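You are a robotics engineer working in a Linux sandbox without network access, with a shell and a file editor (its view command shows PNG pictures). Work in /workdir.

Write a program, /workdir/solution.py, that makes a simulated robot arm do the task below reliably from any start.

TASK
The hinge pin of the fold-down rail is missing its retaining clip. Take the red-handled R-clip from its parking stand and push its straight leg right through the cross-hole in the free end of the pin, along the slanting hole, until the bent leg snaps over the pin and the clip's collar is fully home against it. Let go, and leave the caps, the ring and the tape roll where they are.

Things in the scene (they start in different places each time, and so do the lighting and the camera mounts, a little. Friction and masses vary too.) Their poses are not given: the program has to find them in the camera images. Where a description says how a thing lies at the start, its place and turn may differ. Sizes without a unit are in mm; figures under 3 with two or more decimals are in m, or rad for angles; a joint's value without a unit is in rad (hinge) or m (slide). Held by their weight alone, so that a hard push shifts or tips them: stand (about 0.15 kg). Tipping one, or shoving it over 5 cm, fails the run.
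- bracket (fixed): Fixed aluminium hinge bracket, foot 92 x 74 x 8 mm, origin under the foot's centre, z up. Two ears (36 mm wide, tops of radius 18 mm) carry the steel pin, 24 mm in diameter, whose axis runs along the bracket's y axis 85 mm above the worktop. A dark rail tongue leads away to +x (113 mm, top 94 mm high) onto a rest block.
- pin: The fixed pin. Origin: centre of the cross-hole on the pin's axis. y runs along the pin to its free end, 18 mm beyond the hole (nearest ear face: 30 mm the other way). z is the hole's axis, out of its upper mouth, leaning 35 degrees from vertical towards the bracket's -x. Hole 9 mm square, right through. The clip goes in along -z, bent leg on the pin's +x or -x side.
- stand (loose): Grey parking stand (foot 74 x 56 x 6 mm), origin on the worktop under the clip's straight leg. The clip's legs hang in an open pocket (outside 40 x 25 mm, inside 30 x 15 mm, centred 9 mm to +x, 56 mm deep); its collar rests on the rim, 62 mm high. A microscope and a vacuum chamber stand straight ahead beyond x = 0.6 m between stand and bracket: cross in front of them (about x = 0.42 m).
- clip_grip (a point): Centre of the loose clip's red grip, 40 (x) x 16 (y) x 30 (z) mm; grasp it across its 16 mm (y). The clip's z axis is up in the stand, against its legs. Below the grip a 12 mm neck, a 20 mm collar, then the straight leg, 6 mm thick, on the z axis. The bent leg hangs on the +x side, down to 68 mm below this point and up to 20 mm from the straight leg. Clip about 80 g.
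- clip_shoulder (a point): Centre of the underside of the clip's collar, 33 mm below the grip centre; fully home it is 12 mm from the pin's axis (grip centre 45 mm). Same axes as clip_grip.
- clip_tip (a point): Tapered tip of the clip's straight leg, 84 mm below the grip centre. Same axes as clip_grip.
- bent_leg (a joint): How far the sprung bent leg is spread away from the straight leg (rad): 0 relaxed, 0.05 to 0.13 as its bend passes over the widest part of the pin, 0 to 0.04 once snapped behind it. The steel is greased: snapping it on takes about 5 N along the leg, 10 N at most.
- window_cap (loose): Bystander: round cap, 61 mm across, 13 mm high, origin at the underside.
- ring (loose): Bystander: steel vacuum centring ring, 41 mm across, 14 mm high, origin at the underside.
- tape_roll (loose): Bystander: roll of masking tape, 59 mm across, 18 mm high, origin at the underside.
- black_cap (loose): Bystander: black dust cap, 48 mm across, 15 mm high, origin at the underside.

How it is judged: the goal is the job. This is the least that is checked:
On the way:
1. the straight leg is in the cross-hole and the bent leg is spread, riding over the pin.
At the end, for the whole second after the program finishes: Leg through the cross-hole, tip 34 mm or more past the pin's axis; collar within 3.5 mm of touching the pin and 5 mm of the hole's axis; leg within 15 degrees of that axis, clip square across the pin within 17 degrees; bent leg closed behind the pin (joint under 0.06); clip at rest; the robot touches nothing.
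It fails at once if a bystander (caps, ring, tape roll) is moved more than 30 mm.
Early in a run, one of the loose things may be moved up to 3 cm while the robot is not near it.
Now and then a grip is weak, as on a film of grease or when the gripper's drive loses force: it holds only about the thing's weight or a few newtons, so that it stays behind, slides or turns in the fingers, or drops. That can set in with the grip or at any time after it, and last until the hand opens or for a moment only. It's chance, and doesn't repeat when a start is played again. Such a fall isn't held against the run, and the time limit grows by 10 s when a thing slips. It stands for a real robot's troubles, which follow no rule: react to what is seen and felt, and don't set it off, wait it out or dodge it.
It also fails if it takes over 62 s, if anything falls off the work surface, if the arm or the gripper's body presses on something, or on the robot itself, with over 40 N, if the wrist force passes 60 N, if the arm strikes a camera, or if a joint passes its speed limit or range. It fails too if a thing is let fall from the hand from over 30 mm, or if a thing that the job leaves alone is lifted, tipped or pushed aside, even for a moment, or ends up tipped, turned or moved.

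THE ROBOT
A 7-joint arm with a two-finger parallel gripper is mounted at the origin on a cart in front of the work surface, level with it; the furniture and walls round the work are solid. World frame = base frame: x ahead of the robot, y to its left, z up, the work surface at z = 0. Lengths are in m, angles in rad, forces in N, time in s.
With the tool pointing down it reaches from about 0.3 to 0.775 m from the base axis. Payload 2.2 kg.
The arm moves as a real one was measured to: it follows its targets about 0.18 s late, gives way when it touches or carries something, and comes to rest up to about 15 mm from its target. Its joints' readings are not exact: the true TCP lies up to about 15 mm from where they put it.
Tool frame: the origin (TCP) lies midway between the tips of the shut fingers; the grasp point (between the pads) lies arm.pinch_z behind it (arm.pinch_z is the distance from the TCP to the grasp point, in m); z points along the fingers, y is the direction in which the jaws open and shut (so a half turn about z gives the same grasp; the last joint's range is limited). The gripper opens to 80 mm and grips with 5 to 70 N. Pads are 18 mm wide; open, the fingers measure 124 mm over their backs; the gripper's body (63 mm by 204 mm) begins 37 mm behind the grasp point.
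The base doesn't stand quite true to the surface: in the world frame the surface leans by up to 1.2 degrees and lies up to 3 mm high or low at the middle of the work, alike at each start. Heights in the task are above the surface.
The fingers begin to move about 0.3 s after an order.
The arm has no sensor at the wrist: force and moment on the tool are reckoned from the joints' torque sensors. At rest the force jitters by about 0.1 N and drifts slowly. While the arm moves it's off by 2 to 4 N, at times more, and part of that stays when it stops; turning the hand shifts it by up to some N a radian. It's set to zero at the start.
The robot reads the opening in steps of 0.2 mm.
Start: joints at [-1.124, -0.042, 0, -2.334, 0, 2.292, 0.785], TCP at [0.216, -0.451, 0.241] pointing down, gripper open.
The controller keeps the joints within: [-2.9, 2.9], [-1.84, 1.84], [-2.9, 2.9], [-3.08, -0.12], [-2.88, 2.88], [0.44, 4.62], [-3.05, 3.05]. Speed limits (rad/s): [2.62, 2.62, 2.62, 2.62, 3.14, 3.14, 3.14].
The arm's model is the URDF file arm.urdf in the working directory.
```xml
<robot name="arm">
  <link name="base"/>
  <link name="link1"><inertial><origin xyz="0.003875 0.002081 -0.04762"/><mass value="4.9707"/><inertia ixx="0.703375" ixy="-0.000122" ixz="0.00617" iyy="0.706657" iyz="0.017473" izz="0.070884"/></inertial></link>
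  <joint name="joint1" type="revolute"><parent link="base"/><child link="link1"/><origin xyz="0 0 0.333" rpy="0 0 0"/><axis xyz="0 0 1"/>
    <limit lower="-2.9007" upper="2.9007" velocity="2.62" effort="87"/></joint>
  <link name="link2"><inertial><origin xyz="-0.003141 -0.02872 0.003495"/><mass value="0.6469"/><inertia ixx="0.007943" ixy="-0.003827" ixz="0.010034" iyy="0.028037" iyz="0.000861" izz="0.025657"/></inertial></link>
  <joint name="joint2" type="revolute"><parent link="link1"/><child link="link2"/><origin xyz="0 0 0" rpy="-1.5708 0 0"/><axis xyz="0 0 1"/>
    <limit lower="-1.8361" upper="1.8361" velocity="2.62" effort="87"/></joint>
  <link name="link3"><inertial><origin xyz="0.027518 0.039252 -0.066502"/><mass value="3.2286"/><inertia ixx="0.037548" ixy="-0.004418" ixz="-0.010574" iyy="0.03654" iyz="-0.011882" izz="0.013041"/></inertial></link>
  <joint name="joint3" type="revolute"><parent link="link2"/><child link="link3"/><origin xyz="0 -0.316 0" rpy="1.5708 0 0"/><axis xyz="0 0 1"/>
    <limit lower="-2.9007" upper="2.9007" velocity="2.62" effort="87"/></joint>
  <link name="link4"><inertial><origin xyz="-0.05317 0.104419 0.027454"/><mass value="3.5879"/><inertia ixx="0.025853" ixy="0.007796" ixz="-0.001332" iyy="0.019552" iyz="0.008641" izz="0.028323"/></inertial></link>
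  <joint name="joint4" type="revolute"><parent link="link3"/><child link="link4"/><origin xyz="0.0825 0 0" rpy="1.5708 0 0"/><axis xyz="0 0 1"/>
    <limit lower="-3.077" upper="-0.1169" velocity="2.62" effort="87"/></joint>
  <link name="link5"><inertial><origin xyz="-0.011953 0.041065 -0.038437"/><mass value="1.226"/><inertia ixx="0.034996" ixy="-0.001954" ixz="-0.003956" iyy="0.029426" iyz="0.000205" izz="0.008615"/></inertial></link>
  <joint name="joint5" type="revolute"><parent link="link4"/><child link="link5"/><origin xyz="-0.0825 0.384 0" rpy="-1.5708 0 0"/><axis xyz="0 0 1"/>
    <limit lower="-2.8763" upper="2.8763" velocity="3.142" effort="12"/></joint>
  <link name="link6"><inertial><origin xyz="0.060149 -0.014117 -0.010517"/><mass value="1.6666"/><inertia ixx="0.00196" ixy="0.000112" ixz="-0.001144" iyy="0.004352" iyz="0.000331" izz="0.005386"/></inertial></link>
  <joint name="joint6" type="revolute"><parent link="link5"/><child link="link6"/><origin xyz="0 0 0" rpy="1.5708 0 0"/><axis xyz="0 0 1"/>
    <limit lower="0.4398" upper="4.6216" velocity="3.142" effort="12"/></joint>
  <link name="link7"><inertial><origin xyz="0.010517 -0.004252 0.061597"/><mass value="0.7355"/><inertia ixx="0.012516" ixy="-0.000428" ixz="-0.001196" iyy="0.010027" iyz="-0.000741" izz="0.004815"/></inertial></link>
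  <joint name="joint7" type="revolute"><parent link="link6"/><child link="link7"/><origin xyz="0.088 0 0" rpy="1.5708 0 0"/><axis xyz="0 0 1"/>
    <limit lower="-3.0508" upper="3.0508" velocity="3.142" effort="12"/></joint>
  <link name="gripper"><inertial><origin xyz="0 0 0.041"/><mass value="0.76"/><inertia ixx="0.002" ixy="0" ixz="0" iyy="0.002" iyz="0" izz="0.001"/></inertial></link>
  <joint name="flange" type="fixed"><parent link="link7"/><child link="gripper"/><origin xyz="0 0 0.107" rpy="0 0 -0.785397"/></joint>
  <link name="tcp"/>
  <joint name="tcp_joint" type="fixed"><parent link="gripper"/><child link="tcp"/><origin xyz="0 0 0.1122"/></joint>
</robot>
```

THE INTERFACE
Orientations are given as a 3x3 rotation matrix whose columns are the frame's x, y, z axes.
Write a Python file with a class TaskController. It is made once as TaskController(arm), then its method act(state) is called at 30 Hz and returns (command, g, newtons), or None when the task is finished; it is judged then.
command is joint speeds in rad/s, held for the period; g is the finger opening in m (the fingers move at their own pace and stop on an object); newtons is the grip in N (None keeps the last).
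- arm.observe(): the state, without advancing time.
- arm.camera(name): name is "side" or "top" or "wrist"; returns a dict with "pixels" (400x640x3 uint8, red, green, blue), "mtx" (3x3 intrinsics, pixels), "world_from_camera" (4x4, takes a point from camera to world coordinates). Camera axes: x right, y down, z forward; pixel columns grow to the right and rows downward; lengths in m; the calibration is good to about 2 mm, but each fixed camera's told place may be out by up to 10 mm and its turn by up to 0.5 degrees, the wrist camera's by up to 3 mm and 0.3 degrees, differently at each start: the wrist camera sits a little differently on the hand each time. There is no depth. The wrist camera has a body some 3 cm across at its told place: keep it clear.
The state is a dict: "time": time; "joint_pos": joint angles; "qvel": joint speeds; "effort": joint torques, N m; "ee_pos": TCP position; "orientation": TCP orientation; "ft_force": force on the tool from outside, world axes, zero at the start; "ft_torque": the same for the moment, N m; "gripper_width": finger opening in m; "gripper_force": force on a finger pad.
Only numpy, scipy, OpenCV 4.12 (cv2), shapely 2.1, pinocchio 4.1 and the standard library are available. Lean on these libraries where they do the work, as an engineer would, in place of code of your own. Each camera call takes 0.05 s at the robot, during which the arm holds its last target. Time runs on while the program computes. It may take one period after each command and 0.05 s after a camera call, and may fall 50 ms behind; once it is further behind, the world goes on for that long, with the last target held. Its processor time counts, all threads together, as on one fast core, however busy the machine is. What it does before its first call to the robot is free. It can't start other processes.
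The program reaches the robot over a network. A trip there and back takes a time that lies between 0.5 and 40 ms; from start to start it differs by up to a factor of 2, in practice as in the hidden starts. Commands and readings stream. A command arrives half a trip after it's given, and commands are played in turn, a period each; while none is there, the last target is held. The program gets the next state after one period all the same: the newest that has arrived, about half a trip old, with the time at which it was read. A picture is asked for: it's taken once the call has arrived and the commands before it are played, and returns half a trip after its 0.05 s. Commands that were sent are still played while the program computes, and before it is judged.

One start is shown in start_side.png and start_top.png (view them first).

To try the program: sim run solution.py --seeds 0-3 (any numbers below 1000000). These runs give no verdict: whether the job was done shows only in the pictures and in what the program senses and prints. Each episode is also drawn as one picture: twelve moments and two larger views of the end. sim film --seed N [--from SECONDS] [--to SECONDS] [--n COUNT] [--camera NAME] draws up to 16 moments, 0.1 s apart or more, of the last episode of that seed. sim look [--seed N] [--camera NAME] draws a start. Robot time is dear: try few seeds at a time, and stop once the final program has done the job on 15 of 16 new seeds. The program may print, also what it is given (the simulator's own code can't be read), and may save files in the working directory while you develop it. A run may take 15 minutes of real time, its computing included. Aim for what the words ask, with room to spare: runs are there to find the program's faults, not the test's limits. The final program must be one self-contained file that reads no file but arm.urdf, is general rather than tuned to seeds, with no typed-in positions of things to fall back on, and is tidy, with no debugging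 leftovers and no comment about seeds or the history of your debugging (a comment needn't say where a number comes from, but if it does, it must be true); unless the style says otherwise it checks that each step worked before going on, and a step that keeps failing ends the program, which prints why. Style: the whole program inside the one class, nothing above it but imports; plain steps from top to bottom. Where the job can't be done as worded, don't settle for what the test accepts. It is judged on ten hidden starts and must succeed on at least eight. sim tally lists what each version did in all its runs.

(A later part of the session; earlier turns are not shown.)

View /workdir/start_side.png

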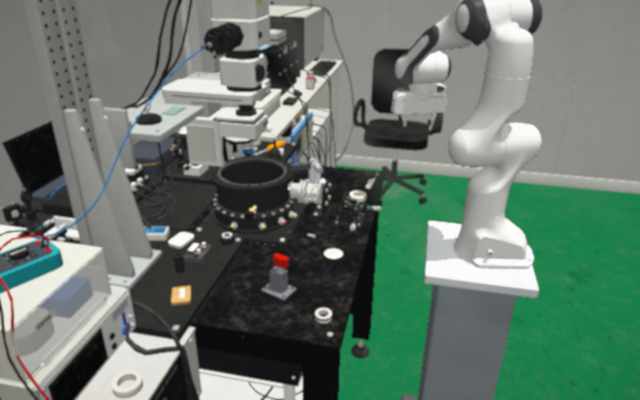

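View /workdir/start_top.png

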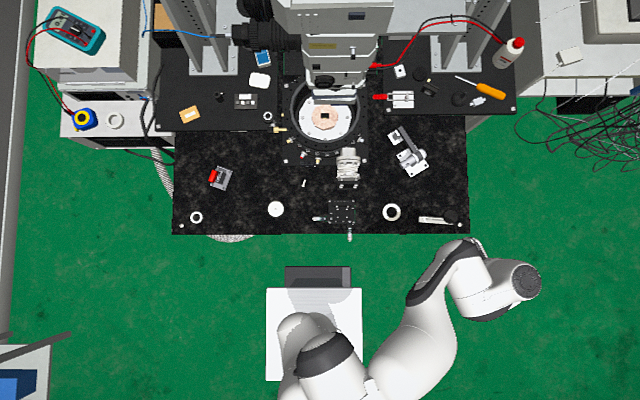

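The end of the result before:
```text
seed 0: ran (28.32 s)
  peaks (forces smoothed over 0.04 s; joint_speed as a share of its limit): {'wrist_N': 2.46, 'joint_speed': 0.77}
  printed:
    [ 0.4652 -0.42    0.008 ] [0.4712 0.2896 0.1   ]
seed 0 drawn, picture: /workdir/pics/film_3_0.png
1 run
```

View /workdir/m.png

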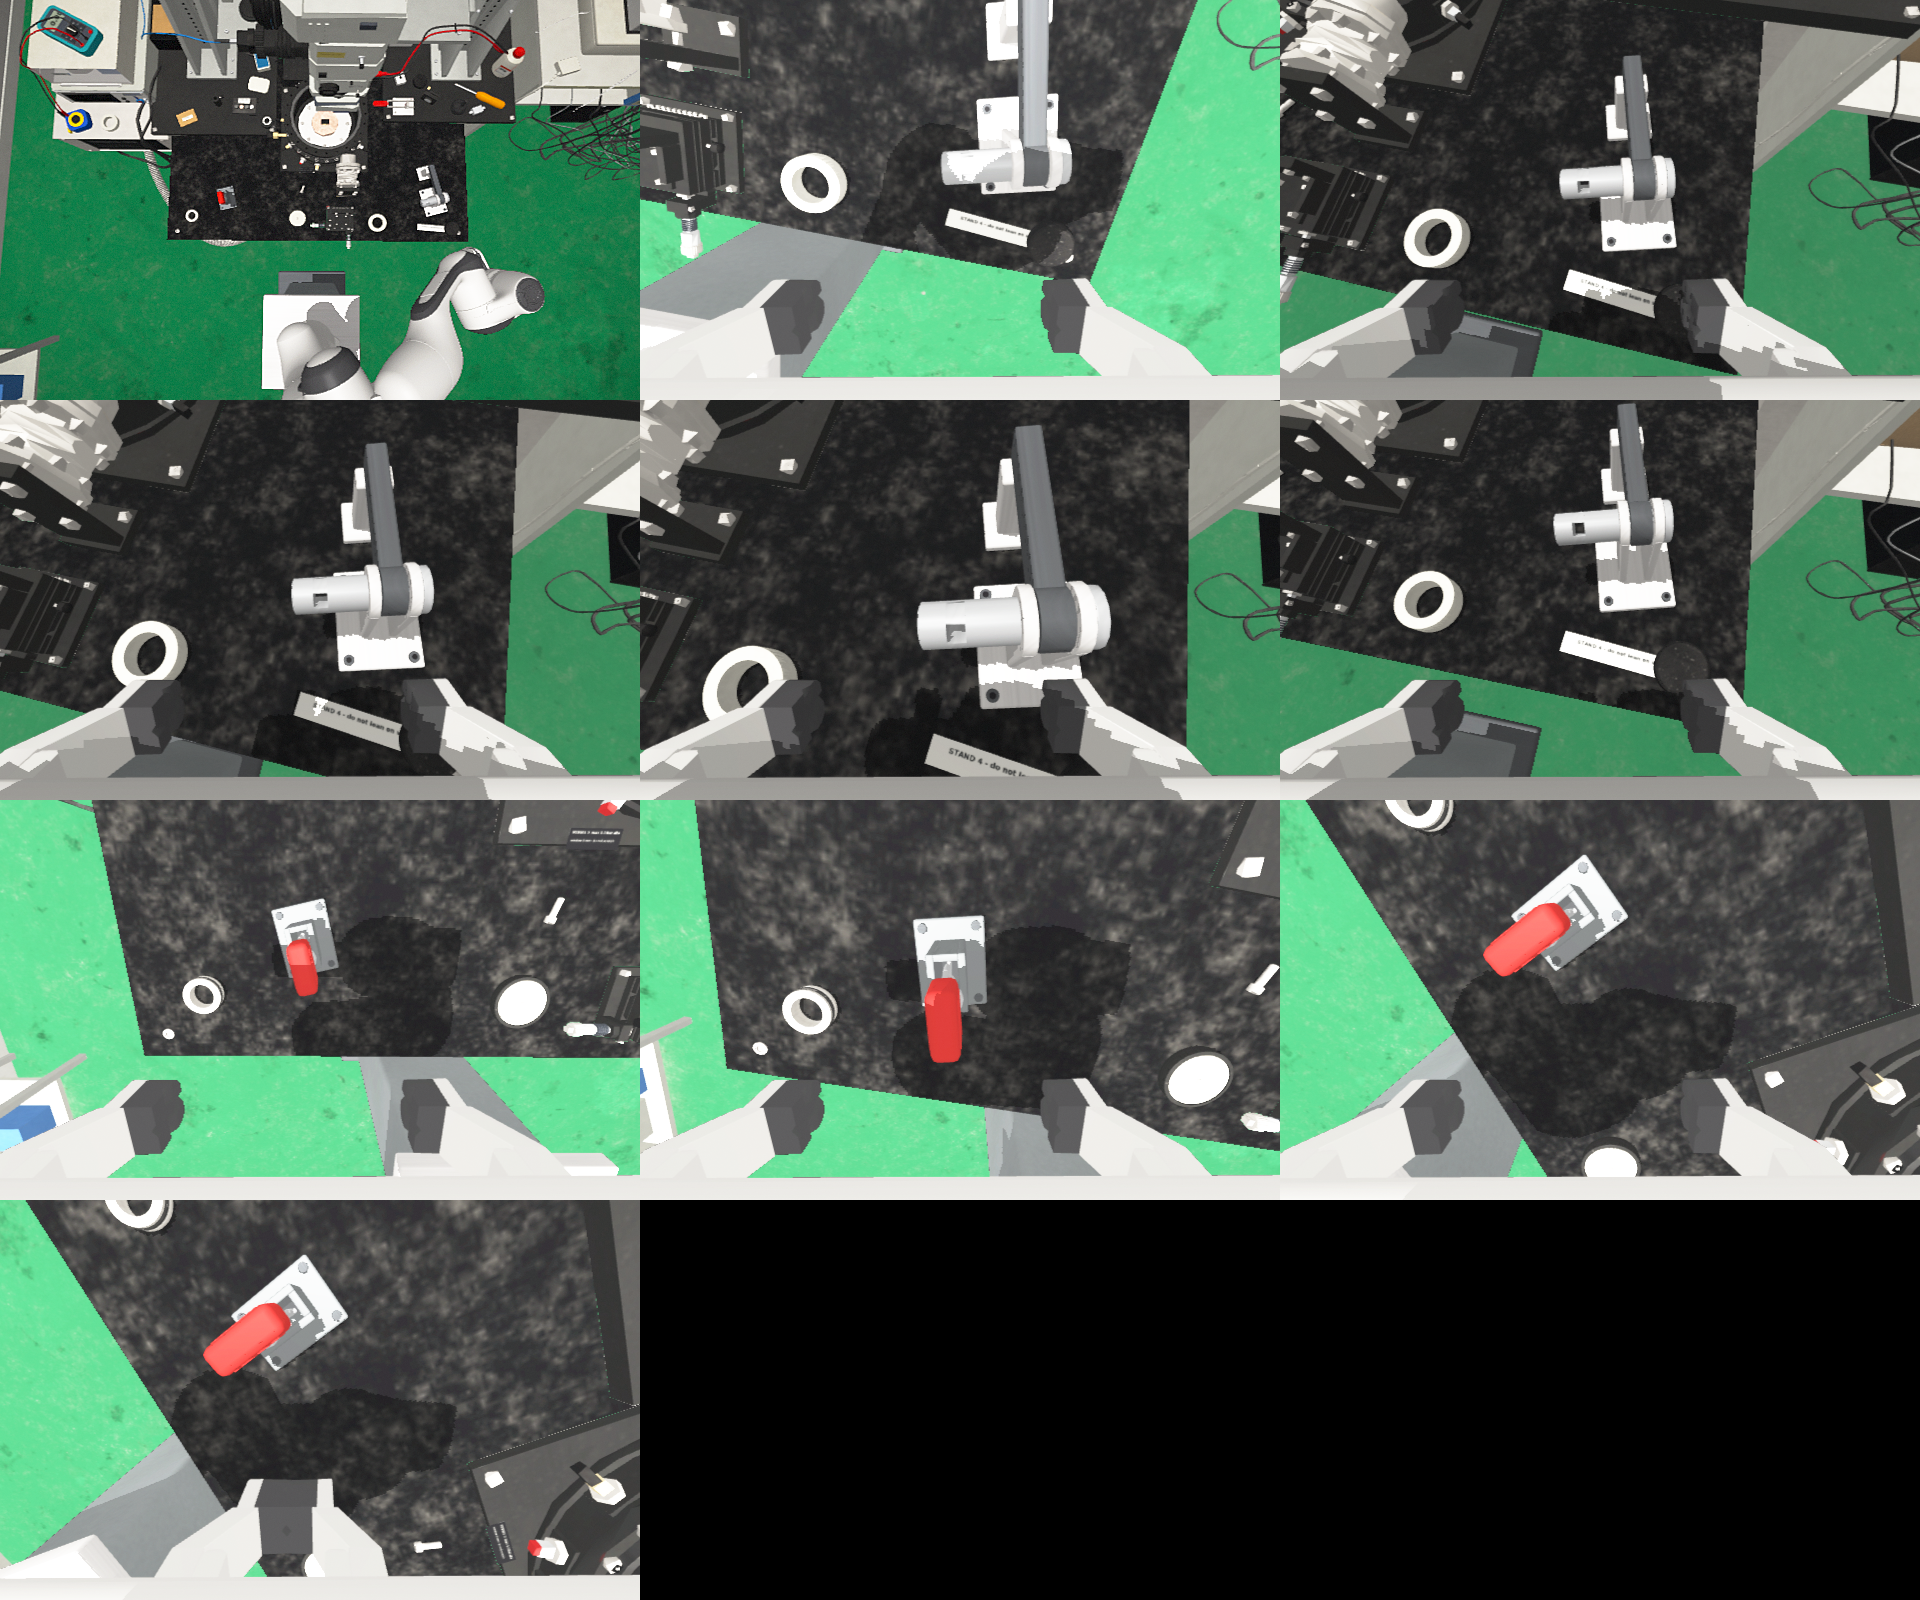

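```bash
cd /workdir; python3 -c "
import pickle,cv2,numpy as np
exec(open('base.txt').read())
b=Base(None)
log,pics=pickle.load(open('d/p1.pkl','rb'))
def z(i,x,y,w,h,k): return cv2.resize(pics[i]['pixels'][y:y+h,x:x+w,::-1],None,fx=k,fy=k,interpolation=cv2.INTER_CUBIC)
cv2.imwrite('m.png',np.vstack([np.hstack([z(4,260,15,225,300,4),z(3,270,35,180,240,5)]),np.hstack([z(7,230,105,150,165,6),z(8,195,40,180,198,5)])]))
for i,(st,q) in enumerate(log):
  if i%8==0 or (330<i<430 and i%2==0):
    T=b.fk(q); print(i,round(st['time'],2),T[:3,3]*1e3,(st['ee_pos']-T[:3,3])*1e3,np.round((st['joint_pos']-q)*1e3,1),st['ft_force'].round(1))
"
```

View /workdir/m.png

```text
0 0.0 [ 215.5213 -449.8258  240.3837] [-0.0033 -0.0016  0.    ] [0. 0. 0. 0. 0. 0. 0.] [0. 0. 0.]
8 0.32 [ 219.7317 -448.3736  239.8959] [-4.2131 -1.4538  0.4887] [-4.8 -2.2 -4.1 -1.2 -0.2 -1.  17.2] [-0.2 -0.1  0. ]
16 0.58 [ 242.2239 -440.6156  237.2902] [-19.2293  -5.5367   3.0054] [-21.3 -15.8 -17.8 -10.2  -0.9  -6.   84.1] [-1.8  0.2 -1.3]
24 0.85 [ 285.0754 -425.8352  232.3259] [-34.4009  -5.1649   4.5344] [-31.9 -42.8 -31.1 -37.8   0.8 -10.8 145. ] [-1.2 -0.3  0.3]
32 1.12 [ 338.7298 -407.3287  226.11  ] [-42.0189  -3.3233   5.0247] [-30.8 -69.4 -37.9 -71.6  11.   -1.9 175.7] [-3.3  0.3 -1.1]
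40 1.38 [ 388.6447 -390.1121  220.3274] [-38.0929  -0.5929   4.9756] [-21.  -76.7 -35.  -84.1  30.    5.  159.9] [-3.4  0.7 -1.5]
48 1.65 [ 421.9398 -378.6279  216.4702] [-25.9975   3.041    2.7284] [ -9.4 -61.7 -23.  -74.   31.2  12.6 111.6] [-3.  -0.5 -1.4]
56 1.92 [ 434.0445 -374.4524  215.0679] [-11.1193   6.1012  -0.3865] [ -0.5 -34.   -8.3 -47.8  22.8  16.4  51.4] [-4.2 -1.6 -1. ]
64 2.18 [ 434.6306 -374.2506  215.    ] [-4.4193  6.106  -1.8237] [  1.6 -18.5  -2.1 -31.5  17.7  16.6  18.9] [-5.4 -1.4 -1.8]
72 2.45 [ 434.6306 -374.2506  215.    ] [-4.0572  5.7239 -1.5724] [  1.6 -17.8  -2.1 -30.1  17.2  16.6  14.6] [-6.1 -1.3 -1.7]
80 2.72 [ 434.6306 -374.2506  215.    ] [-4.0573  5.7132 -1.5661] [  1.6 -17.8  -2.1 -30.1  17.1  16.6  14.3] [-5.8 -1.3 -1.8]
88 3.04 [ 431.8614 -375.0902  214.6904] [-1.2859  6.5524 -1.2556] [ 14.3  -7.1  -4.5  -9.8 -13.4  -9.2  43.2] [-5.6 -1.3 -1.8]
96 3.31 [ 416.0376 -379.8877  212.9212] [16.0085  6.7805  0.3338] [  71.2   44.   -22.2   83.4 -167.1  -99.2  185.8] [-4.5 -1.6 -0.8]
104 3.58 [ 392.1918 -387.1174  210.255 ] [25.3359  1.6338 -4.7777] [  85.2   68.5  -34.2   98.7 -277.3  -56.6  290.9] [-4.8 -1.8 -1.7]
112 3.84 [ 374.7375 -392.4094  208.3033] [14.4597 -1.923  -4.7265] [  52.7   40.   -17.8   48.  -175.    13.9  189.5] [-5.3 -2.3 -1.9]
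120 4.11 [ 370.7832 -393.6083  207.8612] [ 2.0833 -5.595  -7.2258] [ 19.5  27.9 -13.7  18.4 -40.3  21.4  45.5] [-4.5 -1.4 -2.4]
128 4.38 [ 370.7832 -393.6083  207.8612] [ 2.2835 -4.724  -6.8754] [ 15.6  26.5 -11.4  16.1 -20.4  17.2  25.5] [-4.1 -1.7 -3.2]
136 4.64 [ 370.7832 -393.6083  207.8612] [ 2.9691 -4.3115 -6.2091] [ 15.6  25.2  -9.9  16.1 -20.1  17.2  25.5] [-4.2 -2.  -2.9]
144 4.96 [ 370.8961 -393.5822  207.6957] [ 2.8487 -4.3384 -6.048 ] [ 15.5  24.8 -10.1  16.  -20.4  16.7  25.7] [-4.3 -1.9 -3. ]
152 5.22 [ 374.7005 -392.7039  202.1211] [-0.6466 -4.6435 -0.6785] [ 10.4   8.7 -14.1  11.5 -27.6   1.9  31.8] [-4.6 -2.4 -2.3]
160 5.49 [ 384.0862 -390.5371  188.3684] [-7.0312 -1.5078 10.9159] [ -1.9 -30.6 -17.2  -4.8 -35.7 -34.1  39.9] [-4.3 -2.6 -2.2]
168 5.76 [ 393.8858 -388.2746  174.0091] [-10.4524   1.4865  12.9304] [-10.7 -46.2 -12.3 -19.3 -34.7 -42.8  38.7] [-4.3 -1.6 -2.1]
176 6.03 [ 398.4751 -387.2149  167.2841] [-9.3617  5.9573  3.747 ] [ -5.1 -31.5  -6.2 -26.4 -25.9 -23.4  30.6] [-4.6 -1.1 -2.5]
184 6.29 [ 398.7323 -387.1557  166.9075] [-7.1288  6.4945 -0.1196] [ -2.5 -19.6  -3.3 -22.2 -21.7 -15.4  27. ] [-4.  -1.7 -2.9]
192 6.56 [ 398.7323 -387.1557  166.9075] [-6.7357  6.0152  0.3412] [ -2.5 -19.3  -3.3 -20.8 -21.5 -15.4  27. ] [-4.  -1.5 -2.6]
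200 6.83 [ 398.7323 -387.1557  166.9075] [-6.7309  6.008   0.35  ] [ -2.5 -19.4  -3.3 -20.8 -21.5 -15.4  27. ] [-4.  -1.4 -2.5]
208 7.14 [ 399.9445 -386.8759  165.1312] [-7.9357  5.7292  2.1254] [ -4.  -24.9  -4.8 -22.9 -24.2 -19.8  29.2] [-4.1 -1.3 -2.4]
216 7.41 [ 406.8714 -385.2767  154.9813] [-12.9921   4.8239   9.6541] [-10.4 -49.6  -9.8 -34.  -32.5 -35.8  36.4] [-4.2 -2.2 -2.3]
224 7.67 [ 417.3098 -382.8668  139.6859] [-15.213    5.2262  13.1734] [-11.4 -63.  -11.8 -43.3 -35.4 -40.7  40.5] [-4.2 -1.2 -2.2]
232 7.94 [ 424.9505 -381.1028  128.4902] [-12.5041   6.1029   8.5611] [ -7.2 -48.8  -9.  -39.  -30.5 -31.   36.7] [-4.2 -2.1 -2.6]
240 8.21 [ 426.6815 -380.7032  125.9537] [-7.9549  6.3176  1.359 ] [ -2.8 -23.6  -4.8 -25.7 -23.9 -18.4  29.7] [-4.3 -1.9 -1.7]
248 8.47 [ 426.6815 -380.7032  125.9537] [-6.7224  5.579   0.3834] [ -2.5 -18.   -4.3 -21.  -22.9 -16.9  28.4] [-4.8 -2.2 -1.2]
256 8.74 [ 426.6815 -380.7032  125.9537] [-6.577   5.394   0.5705] [ -2.5 -18.   -4.3 -20.5 -22.8 -16.9  28.4] [-4.9 -2.1 -1.4]
264 9.06 [ 426.2869 -380.7941  126.1854] [-6.1796  5.4899  0.3357] [ -2.  -16.9  -4.  -19.8 -22.6 -16.1  28.5] [-4.8 -2.  -1.4]
272 9.32 [ 413.0031 -383.8611  133.9898] [ 7.0567  8.5049 -7.4709] [ 15.4  18.3   6.3   4.2 -13.9  10.9  32.6] [-4.6 -1.8 -1.3]
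280 9.59 [ 380.2309 -391.4271  153.2437] [ 30.0053   5.1593 -22.1746] [40.8 90.3 25.3 54.  15.4 72.3 27.9] [-3.7 -1.6 -2.4]
288 9.86 [ 346.0132 -399.3269  173.3468] [ 30.8691  -1.775  -21.4143] [34.2 96.5 27.3 59.6 40.3 71.  12.3] [-4.3 -1.6 -2.1]
296 10.12 [ 329.988  -403.0266  182.7616] [15.0969 -5.015  -9.7632] [14.  50.7 13.3 33.2 27.7 37.3 11.2] [-3.3 -0.6 -1.9]
304 10.39 [ 329.0904 -403.2338  183.289 ] [ 6.3166 -4.1204 -3.785 ] [ 6.4 22.6  4.6 15.3 18.9 21.3 11.3] [-3.8 -2.  -2.4]
312 10.66 [ 329.0904 -403.2338  183.289 ] [ 5.7281 -3.189  -4.5115] [ 6.4 22.   4.6 12.8 18.3 21.1 11.3] [-3.7 -2.1 -2.2]
320 10.93 [ 329.0904 -403.2338  183.289 ] [ 5.7187 -3.1777 -4.5238] [ 6.4 22.   4.6 12.8 18.2 21.1 11.3] [-3.8 -1.8 -2.2]
328 11.25 [ 331.0904 -403.2338  183.289 ] [ 3.7232 -3.1704 -4.5253] [ 4.2 19.4  2.8  9.8 18.1 18.9  8.2] [-3.8 -2.  -2.3]
332 11.38 [ 331.0904 -403.2338  183.289 ] [ 3.7206 -3.1734 -4.525 ] [ 4.2 19.4  2.8  9.8 18.1 18.9  8.2] [-4.  -1.9 -2.2]
334 11.45 [ 331.0904 -403.2338  183.289 ] [ 3.7258 -3.1726 -4.5218] [ 4.3 19.4  2.8  9.8 18.1 18.9  8.2] [-4.  -1.9 -2.3]
336 11.52 [ 331.0904 -403.2338  183.289 ] [ 3.7183 -3.1746 -4.5232] [ 4.2 19.4  2.8  9.8 18.1 18.9  8.2] [-3.9 -1.9 -2.2]
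338 11.58 [ 331.0904 -403.2338  183.289 ] [ 3.7215 -3.1738 -4.5226] [ 4.2 19.4  2.8  9.8 18.1 18.9  8.2] [-3.9 -1.9 -2.3]
340 11.65 [ 331.0904 -403.2338  183.289 ] [ 3.7239 -3.1735 -4.5233] [ 4.3 19.4  2.8  9.8 18.1 18.9  8.2] [-4.  -1.8 -2.1]
342 11.72 [ 331.0904 -403.2338  183.289 ] [ 3.7203 -3.1722 -4.5259] [ 4.2 19.4  2.8  9.8 18.1 18.9  8.2] [-3.9 -1.9 -2.2]
344 11.78 [ 331.0904 -403.2338  183.289 ] [ 3.7202 -3.1746 -4.5205] [ 4.3 19.3  2.8  9.8 18.1 18.9  8.2] [-3.8 -1.9 -2.2]
346 11.85 [ 331.1614 -403.2338  183.289 ] [ 3.6491 -3.174  -4.5239] [ 4.2 19.3  2.8  9.7 18.1 18.8  8.1] [-3.9 -1.9 -2.2]
348 11.92 [ 332.0906 -403.2334  183.289 ] [ 2.7209 -3.1729 -4.5252] [ 3.2 18.   1.9  8.3 18.1 17.8  6.6] [-3.8 -1.9 -2.2]
350 11.98 [ 333.0195 -403.2336  183.289 ] [ 1.792  -3.1715 -4.5243] [ 2.2 16.8  1.1  6.9 18.  16.7  5.1] [-3.8 -1.9 -2.2]
352 12.05 [ 333.0904 -403.2338  183.289 ] [ 1.72   -3.1748 -4.5216] [ 2.1 16.7  1.1  6.8 18.  16.7  5. ] [-3.9 -1.8 -2.2]
354 12.12 [ 333.0904 -403.2338  183.289 ] [ 1.7191 -3.1749 -4.5244] [ 2.1 16.7  1.1  6.8 18.  16.7  5. ] [-3.7 -1.9 -2.3]
356 12.18 [ 333.0904 -403.2338  183.289 ] [ 1.7215 -3.1742 -4.5219] [ 2.1 16.7  1.1  6.8 18.1 16.7  5. ] [-3.8 -1.8 -2.3]
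358 12.25 [ 333.0904 -403.2338  183.289 ] [ 1.7179 -3.173  -4.5265] [ 2.1 16.7  1.1  6.8 18.  16.7  5. ] [-3.8 -1.8 -2.2]
360 12.32 [ 333.0904 -403.2338  183.289 ] [ 1.7207 -3.1772 -4.5186] [ 2.1 16.7  1.1  6.8 18.1 16.7  5. ] [-3.8 -1.8 -2.3]
362 12.38 [ 333.0904 -403.2338  183.289 ] [ 1.7195 -3.1723 -4.5238] [ 2.1 16.7  1.1  6.8 18.1 16.7  5. ] [-3.8 -1.8 -2.2]
364 12.45 [ 333.0904 -403.2338  183.289 ] [ 1.7204 -3.1748 -4.5225] [ 2.1 16.7  1.1  6.8 18.  16.7  5. ] [-3.9 -1.9 -2.2]
366 12.52 [ 333.0904 -403.2338  183.289 ] [ 1.7208 -3.1733 -4.5256] [ 2.1 16.7  1.1  6.8 18.1 16.7  5. ] [-3.8 -1.9 -2.4]
368 12.58 [ 333.0904 -403.2338  183.289 ] [ 1.7181 -3.1745 -4.5255] [ 2.1 16.7  1.1  6.8 18.  16.7  5. ] [-3.8 -1.8 -2.3]
370 12.65 [ 333.0904 -403.1628  183.289 ] [ 1.7193 -3.2477 -4.522 ] [ 2.1 16.9  1.   7.  17.9 16.6  5.1] [-3.8 -1.8 -2.2]
372 12.72 [ 333.0898 -402.234   183.2886] [ 1.7239 -4.1772 -4.5197] [ 1.6 18.8  0.4  9.6 16.3 15.9  5.6] [-3.8 -1.8 -2.3]
374 12.78 [ 333.0902 -401.3049  183.2889] [ 1.7226 -5.1006 -4.5264] [ 1.  20.8 -0.3 12.1 14.7 15.1  6.1] [-3.8 -1.8 -2.2]
376 12.85 [ 333.0904 -401.2338  183.289 ] [ 1.751  -5.1344 -4.5217] [ 1.  20.9 -0.3 12.3 14.5 15.   6.1] [-3.8 -1.9 -2.2]
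378 12.92 [ 333.0904 -401.2338  183.289 ] [ 1.8374 -5.0451 -4.52  ] [ 1.  20.9 -0.1 12.3 14.5 14.8  6.1] [-3.9 -2.1 -2.2]
380 12.98 [ 333.0904 -401.2338  183.289 ] [ 1.9461 -4.952  -4.5198] [ 1.  20.9  0.1 12.3 14.5 14.8  6.1] [-3.7 -2.2 -2.1]
382 13.05 [ 333.0904 -401.2338  183.289 ] [ 2.0177 -4.8958 -4.5126] [ 1.  20.9  0.3 12.3 14.5 14.8  6.1] [-3.6 -2.2 -2.1]
384 13.12 [ 333.0904 -401.2338  183.289 ] [ 2.056  -4.8675 -4.5089] [ 1.  20.9  0.4 12.3 14.5 14.8  6.1] [-3.6 -2.1 -2.1]
386 13.18 [ 333.0904 -401.2338  183.289 ] [ 2.0567 -4.865  -4.5132] [ 1.  20.9  0.4 12.3 14.5 14.8  6.1] [-3.6 -2.1 -2.1]
388 13.25 [ 333.0904 -401.2338  183.289 ] [ 2.0595 -4.8601 -4.5141] [ 1.  20.9  0.4 12.3 14.5 14.8  6.1] [-3.7 -2.2 -2. ]
390 13.32 [ 333.0904 -401.2338  183.289 ] [ 2.0571 -4.8648 -4.5108] [ 1.  20.9  0.4 12.3 14.5 14.8  6.1] [-3.6 -2.3 -2. ]
392 13.38 [ 333.0904 -401.2338  183.289 ] [ 2.0565 -4.8609 -4.5154] [ 1.  20.9  0.4 12.3 14.5 14.8  6.1] [-3.6 -2.2 -2.1]
394 13.45 [ 333.0904 -401.1628  183.289 ] [ 2.0579 -4.9336 -4.5107] [ 1.  21.1  0.3 12.5 14.4 14.8  6.2] [-3.8 -2.2 -2. ]
396 13.52 [ 333.0898 -400.234   183.2886] [ 2.0579 -5.8612 -4.5128] [ 0.4 23.  -0.3 15.  12.8 14.   6.7] [-3.7 -2.1 -2. ]
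398 13.58 [ 333.0902 -399.3049  183.2889] [ 2.0736 -6.7669 -4.5179] [-0.1 25.  -1.  17.6 11.1 13.3  7.2] [-3.7 -2.3 -2. ]
400 13.65 [ 333.0904 -399.2338  183.289 ] [ 2.1386 -6.6009 -4.6372] [-0.1 25.1 -0.7 17.4 11.  13.3  7.2] [-3.9 -2.7 -2.3]
402 13.72 [ 333.0904 -399.2338  183.289 ] [ 2.2155 -6.1527 -4.8931] [-0.1 25.1 -0.2 16.8 11.  13.3  7.2] [-3.6 -2.5 -2.4]
404 13.78 [ 333.0904 -399.2338  183.289 ] [ 2.2947 -5.7347 -5.1283] [ 0.1 25.1  0.1 16.2 11.  13.3  7.2] [-3.3 -2.2 -2.3]
406 13.85 [ 333.0904 -399.2338  183.289 ] [ 2.352  -5.4687 -5.2736] [ 0.3 25.1  0.4 15.8 11.  13.3  7.2] [-3.5 -2.2 -2.1]
408 13.92 [ 333.0904 -399.2338  183.289 ] [ 2.3784 -5.355  -5.3336] [ 0.3 25.1  0.4 15.7 11.  13.3  7.2] [-3.8 -2.1 -2. ]
410 13.98 [ 333.0904 -399.2338  183.289 ] [ 2.3753 -5.3391 -5.3493] [ 0.3 25.1  0.4 15.6 11.  13.3  7.2] [-3.8 -2.1 -2. ]
412 14.05 [ 333.0904 -399.2338  183.289 ] [ 2.3713 -5.3397 -5.3495] [ 0.3 25.1  0.4 15.6 11.  13.3  7.2] [-3.9 -2.  -2. ]
414 14.12 [ 333.0904 -399.2338  183.289 ] [ 2.3726 -5.3379 -5.3496] [ 0.3 25.1  0.5 15.6 11.  13.3  7.2] [-3.8 -2.2 -2. ]
416 14.18 [ 333.0904 -399.2338  183.289 ] [ 2.3759 -5.3364 -5.3491] [ 0.3 25.1  0.5 15.6 11.  13.3  7.2] [-3.8 -2.1 -2. ]
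418 14.25 [ 333.0904 -399.2338  183.3599] [ 2.3761 -5.336  -5.4194] [ 0.4 25.3  0.5 15.6 11.1 13.4  7.1] [-3.9 -2.  -1.9]
420 14.32 [ 333.0904 -399.2338  184.289 ] [ 2.3739 -5.3398 -6.3484] [ 0.4 27.4  0.7 15.7 12.7 15.   4.9] [-3.9 -2.  -1.9]
422 14.38 [ 333.0903 -399.2337  185.2179] [ 2.3746 -5.3478 -7.2505] [ 0.6 29.5  0.9 15.8 14.2 16.6  2.8] [-3.9 -2.1 -2. ]
424 14.45 [ 333.0904 -399.2338  185.2889] [ 2.402  -5.4008 -7.1181] [ 0.6 29.3  0.9 15.8 14.4 16.7  2.6] [-3.9 -2.3 -2.1]
426 14.52 [ 333.0904 -399.2338  185.2889] [ 2.4724 -5.4559 -6.6846] [ 0.6 28.4  0.9 15.8 14.4 16.4  2.6] [-4.  -2.2 -2. ]
428 14.58 [ 333.0904 -399.2338  185.2889] [ 2.5637 -5.509  -6.1828] [ 0.6 27.3  0.9 15.8 14.4 15.9  2.6] [-4.1 -2.2 -2.5]
432 14.72 [ 333.0904 -399.2338  185.2889] [ 2.676  -5.5932 -5.5086] [ 0.6 26.   0.9 15.7 14.4 15.4  2.6] [-4.1 -2.1 -2.7]
440 14.98 [ 333.0904 -399.2338  185.2889] [ 2.647  -5.5435 -5.4498] [ 0.6 25.7  0.9 15.6 14.4 15.3  2.6] [-4.1 -2.1 -2.9]
448 15.25 [ 333.0904 -399.2338  187.2889] [ 2.714  -5.4569 -7.2165] [ 0.8 29.7  1.4 15.6 17.7 18.2 -2. ] [-4.  -2.2 -2.6]
456 15.52 [ 333.0904 -399.2338  187.2889] [ 3.067  -5.4824 -5.4858] [ 0.8 26.1  1.4 15.6 17.7 16.  -2. ] [-4.7 -2.6 -3. ]
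464 15.78 [ 333.0904 -399.2338  187.2889] [ 3.0209 -5.3935 -5.4539] [ 0.8 25.8  1.4 15.3 17.7 16.  -2. ] [-4.1 -2.5 -3.2]
472 16.05 [ 331.0904 -401.2338  185.2889] [ 4.9437 -3.2872 -3.5693] [ 3.8 19.6  4.1 12.4 18.  16.3  4.7] [-4.3 -2.4 -3.1]
480 16.32 [ 331.0904 -401.2338  185.2889] [ 4.7649 -2.98   -3.8833] [ 3.8 19.6  4.1 11.6 18.  16.3  4.7] [-4.5 -2.2 -2.9]
488 16.58 [ 331.0904 -401.2338  185.2889] [ 4.7593 -2.9794 -3.8879] [ 3.8 19.6  4.1 11.6 18.  16.3  4.7] [-4.4 -2.3 -2.8]
496 16.85 [ 329.0904 -403.2338  183.2889] [ 6.6873 -0.9288 -1.9635] [ 6.9 13.4  6.8  8.8 18.2 16.6 11.3] [-4.3 -2.1 -2.7]
504 17.12 [ 329.0904 -403.2338  183.2889] [ 5.9381 -1.1169 -2.283 ] [ 6.9 13.4  5.4  8.  18.2 16.6 11.3] [-4.  -2.5 -2.4]
512 17.38 [ 329.0904 -403.2338  183.2889] [ 5.9259 -1.1257 -2.2865] [ 6.9 13.4  5.4  8.  18.2 16.6 11.3] [-4.  -2.5 -2.3]
520 17.65 [ 333.0334 -390.0816  187.0498] [  1.8092 -14.0587  -6.287 ] [-12.3  48.   -8.   39.7  34.4  -8.2 -41.3] [-4.2 -3.  -2.8]
528 17.92 [ 355.5644 -314.9284  208.5402] [-14.7172 -66.1994 -26.4925] [ -77.6  191.1  -88.6  145.4  145.   -77.4 -331.8] [-5.6 -3.6 -2.8]
536 18.18 [ 389.517  -201.6773  240.9251] [ -4.4752 -83.3988 -29.1444] [ -23.5  229.7 -177.8   89.6  181.5   87.9 -465. ] [-5.3 -3.1 -2.4]
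544 18.45 [ 414.3696 -118.7806  264.6296] [  1.8609 -41.1251 -14.3812] [  13.7   80.4 -107.7  -36.9   81.1  146.6 -235.4] [-3.7 -0.1  0.2]
552 18.72 [ 420. -100.  270.] [-1.4515  1.3099 -5.2046] [ 21.  -13.3 -12.6 -35.7  35.6  48.  -52.7] [-5.7 -0.8 -0.4]
560 18.98 [420.5993 -92.514  269.4235] [-2.1237 -2.6197 -3.3488] [  7.3  -8.2  -9.7 -22.7  18.7  29.  -36.8] [-4.1 -2.4 -1. ]
568 19.25 [423.8006 -52.523  266.3439] [ -4.7812 -34.1121  -2.9   ] [-38.3  22.4 -35.8 -10.9 -23.1  29.6 -76. ] [-4.5 -2.2 -0.2]
576 19.52 [429.8998  23.6669 260.4768] [ -2.9798 -57.6346  -3.7061] [ -51.6   46.3  -75.5  -17.3  -50.2   32.6 -114.9] [-3.9 -2.1  0.2]
584 19.78 [437.5366 119.0642 253.1307] [ -3.8145 -65.2672  -1.708 ] [  -9.4    9.4 -120.2  -58.7  -29.7   24.1 -143.6] [-4.6 -2.4 -0.2]
592 20.05 [444.6411 207.8127 246.2964] [ -8.5949 -59.0712   0.1671] [  81.   -42.  -168.8  -97.7    2.7   10.2 -134.7] [-4.7 -1.2 -0.1]
600 20.32 [449.3803 267.0113 241.7376] [-10.9552 -38.584   -2.8606] [ 122.6  -41.7 -151.3  -94.8   -3.    18.1  -74.2] [-4.3 -1.   0. ]
608 20.58 [451.1032 288.5336 240.0802] [ -4.8844 -15.3448  -5.936 ] [ 57.5 -22.2 -55.  -49.9 -12.1  29.9 -29. ] [-4.3 -0.2 -0.3]
616 20.85 [451.1866 289.5755 240.    ] [-1.2383 -4.4775 -5.2048] [ 21.8 -21.  -12.7 -22.   -6.8  26.4 -17.8] [-5.  -1.6  0.2]
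624 21.12 [451.1866 289.5755 240.    ] [-0.5565 -4.7459 -4.9426] [ 18.7 -21.  -11.4 -20.3  -6.3  25.3 -17.8] [-5.3 -1.4 -0.3]
632 21.38 [451.1866 289.5755 240.    ] [-0.6249 -4.6576 -4.9975] [ 18.7 -21.  -11.1 -20.3  -6.3  25.3 -17.8] [-5.3 -1.3 -0. ]
640 21.7 [452.9211 289.5755 233.0621] [-2.4487 -4.5388  1.5114] [ 47.9 -17.6 -42.2 -19.2 -13.6  11.2   5.1] [-5.3 -1.3  0.1]
648 21.97 [461.1866 289.5755 200.    ] [-10.9307  -2.3573  20.5993] [ 124.2   15.8 -119.8  -16.7  -51.6  -39.8  106.2] [-6.  -0.4 -0.1]
656 22.23 [469.4521 289.5755 166.9379] [-12.2621  -1.9724  20.6961] [ 96.6  53.3 -92.1 -29.3 -58.1 -28.5 107. ] [-5.8 -1.2  0.1]
664 22.5 [471.1866 289.5755 160.    ] [-8.143  -4.1011  1.5678] [ 26.2  20.7 -20.  -23.4 -25.3  -3.8  40.6] [-4.6 -1.9 -0.7]
672 22.77 [471.1866 289.5755 160.    ] [-7.0347 -2.0465 -1.8275] [ 17.4   7.6  -7.6 -15.8 -20.5  -1.7  31.2] [-4.9 -2.1 -0.6]
680 23.03 [471.1866 289.5755 160.    ] [-6.5804 -1.5519 -1.3243] [ 17.2   7.6  -7.6 -14.3 -20.5  -1.7  30.7] [-4.9 -2.  -0.5]
688 23.35 [471.1865 289.2085 160.0001] [-6.561  -1.2111 -1.3237] [ 17.9   6.2  -8.1 -13.5 -19.2  -2.6  36.4] [-4.8 -1.9 -0.5]
696 23.62 [471.1866 282.2634 160.    ] [-5.8265  4.8066 -1.3509] [ 29.4 -18.8 -16.9   2.3   6.1 -18.  114.5] [-5.6 -2.9 -1.2]
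704 23.88 [471.1866 265.7743 160.    ] [ 0.0682 14.0398 -2.8498] [ 43.  -76.9 -29.8  38.1  61.2 -41.7 203.9] [-5.6 -2.1 -0.6]
712 24.15 [471.1866 246.3635 160.    ] [ 5.0816 13.8046 -5.7919] [  48.7 -111.   -35.    54.7   76.   -46.2  226.8] [-5.  -3.  -0.1]
720 24.42 [471.1866 233.0507 160.    ] [ 5.5659  7.7488 -4.9413] [ 37.4 -87.9 -29.5  43.6  58.2 -35.7 154. ] [-5.6 -5.5  0.2]
728 24.68 [471.1866 229.5819 160.    ] [ 4.1457  1.9412 -3.4624] [ 18.8 -54.3 -18.4  27.   33.5 -24.1  48.4] [-5.9 -4.9  0.2]
736 24.95 [471.1866 229.5756 160.    ] [ 2.7394  2.2478 -3.3033] [ 15.7 -44.7 -13.4  22.   26.4 -20.2  17.4] [-5.6 -5.5 -0.6]
744 25.22 [471.1866 229.5756 160.    ] [ 2.4361  2.8965 -3.5191] [ 15.6 -44.7 -11.8  22.   25.8 -19.6  15.8] [-5.2 -5.9 -0.8]
752 25.53 [471.1866 229.5756 160.    ] [ 2.4439  2.8992 -3.5156] [ 15.7 -44.7 -11.8  22.   25.8 -19.6  15.5] [-5.2 -5.8 -0.7]
760 25.8 [471.1866 229.5756 160.    ] [ 2.4439  2.8967 -3.5171] [ 15.6 -44.7 -11.8  22.   25.8 -19.6  15.5] [-5.2 -5.9 -0.8]
768 26.07 [471.1866 229.5756 160.    ] [ 2.4413  2.9021 -3.5188] [ 15.7 -44.7 -11.8  22.   25.8 -19.6  15.5] [-5.1 -5.9 -0.6]
776 26.33 [471.1866 229.5756 160.    ] [ 2.4401  2.8992 -3.5191] [ 15.6 -44.7 -11.8  22.   25.8 -19.6  15.5] [-5.1 -5.9 -0.7]
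784 26.6 [471.1866 229.5756 160.    ] [ 2.4447  2.8964 -3.5168] [ 15.7 -44.7 -11.8  22.   25.8 -19.6  15.5] [-5.2 -6.  -0.7]
792 26.87 [471.1866 229.5756 160.    ] [ 2.4441  2.8984 -3.5164] [ 15.6 -44.7 -11.8  22.   25.8 -19.6  15.5] [-5.2 -6.  -0.7]
```

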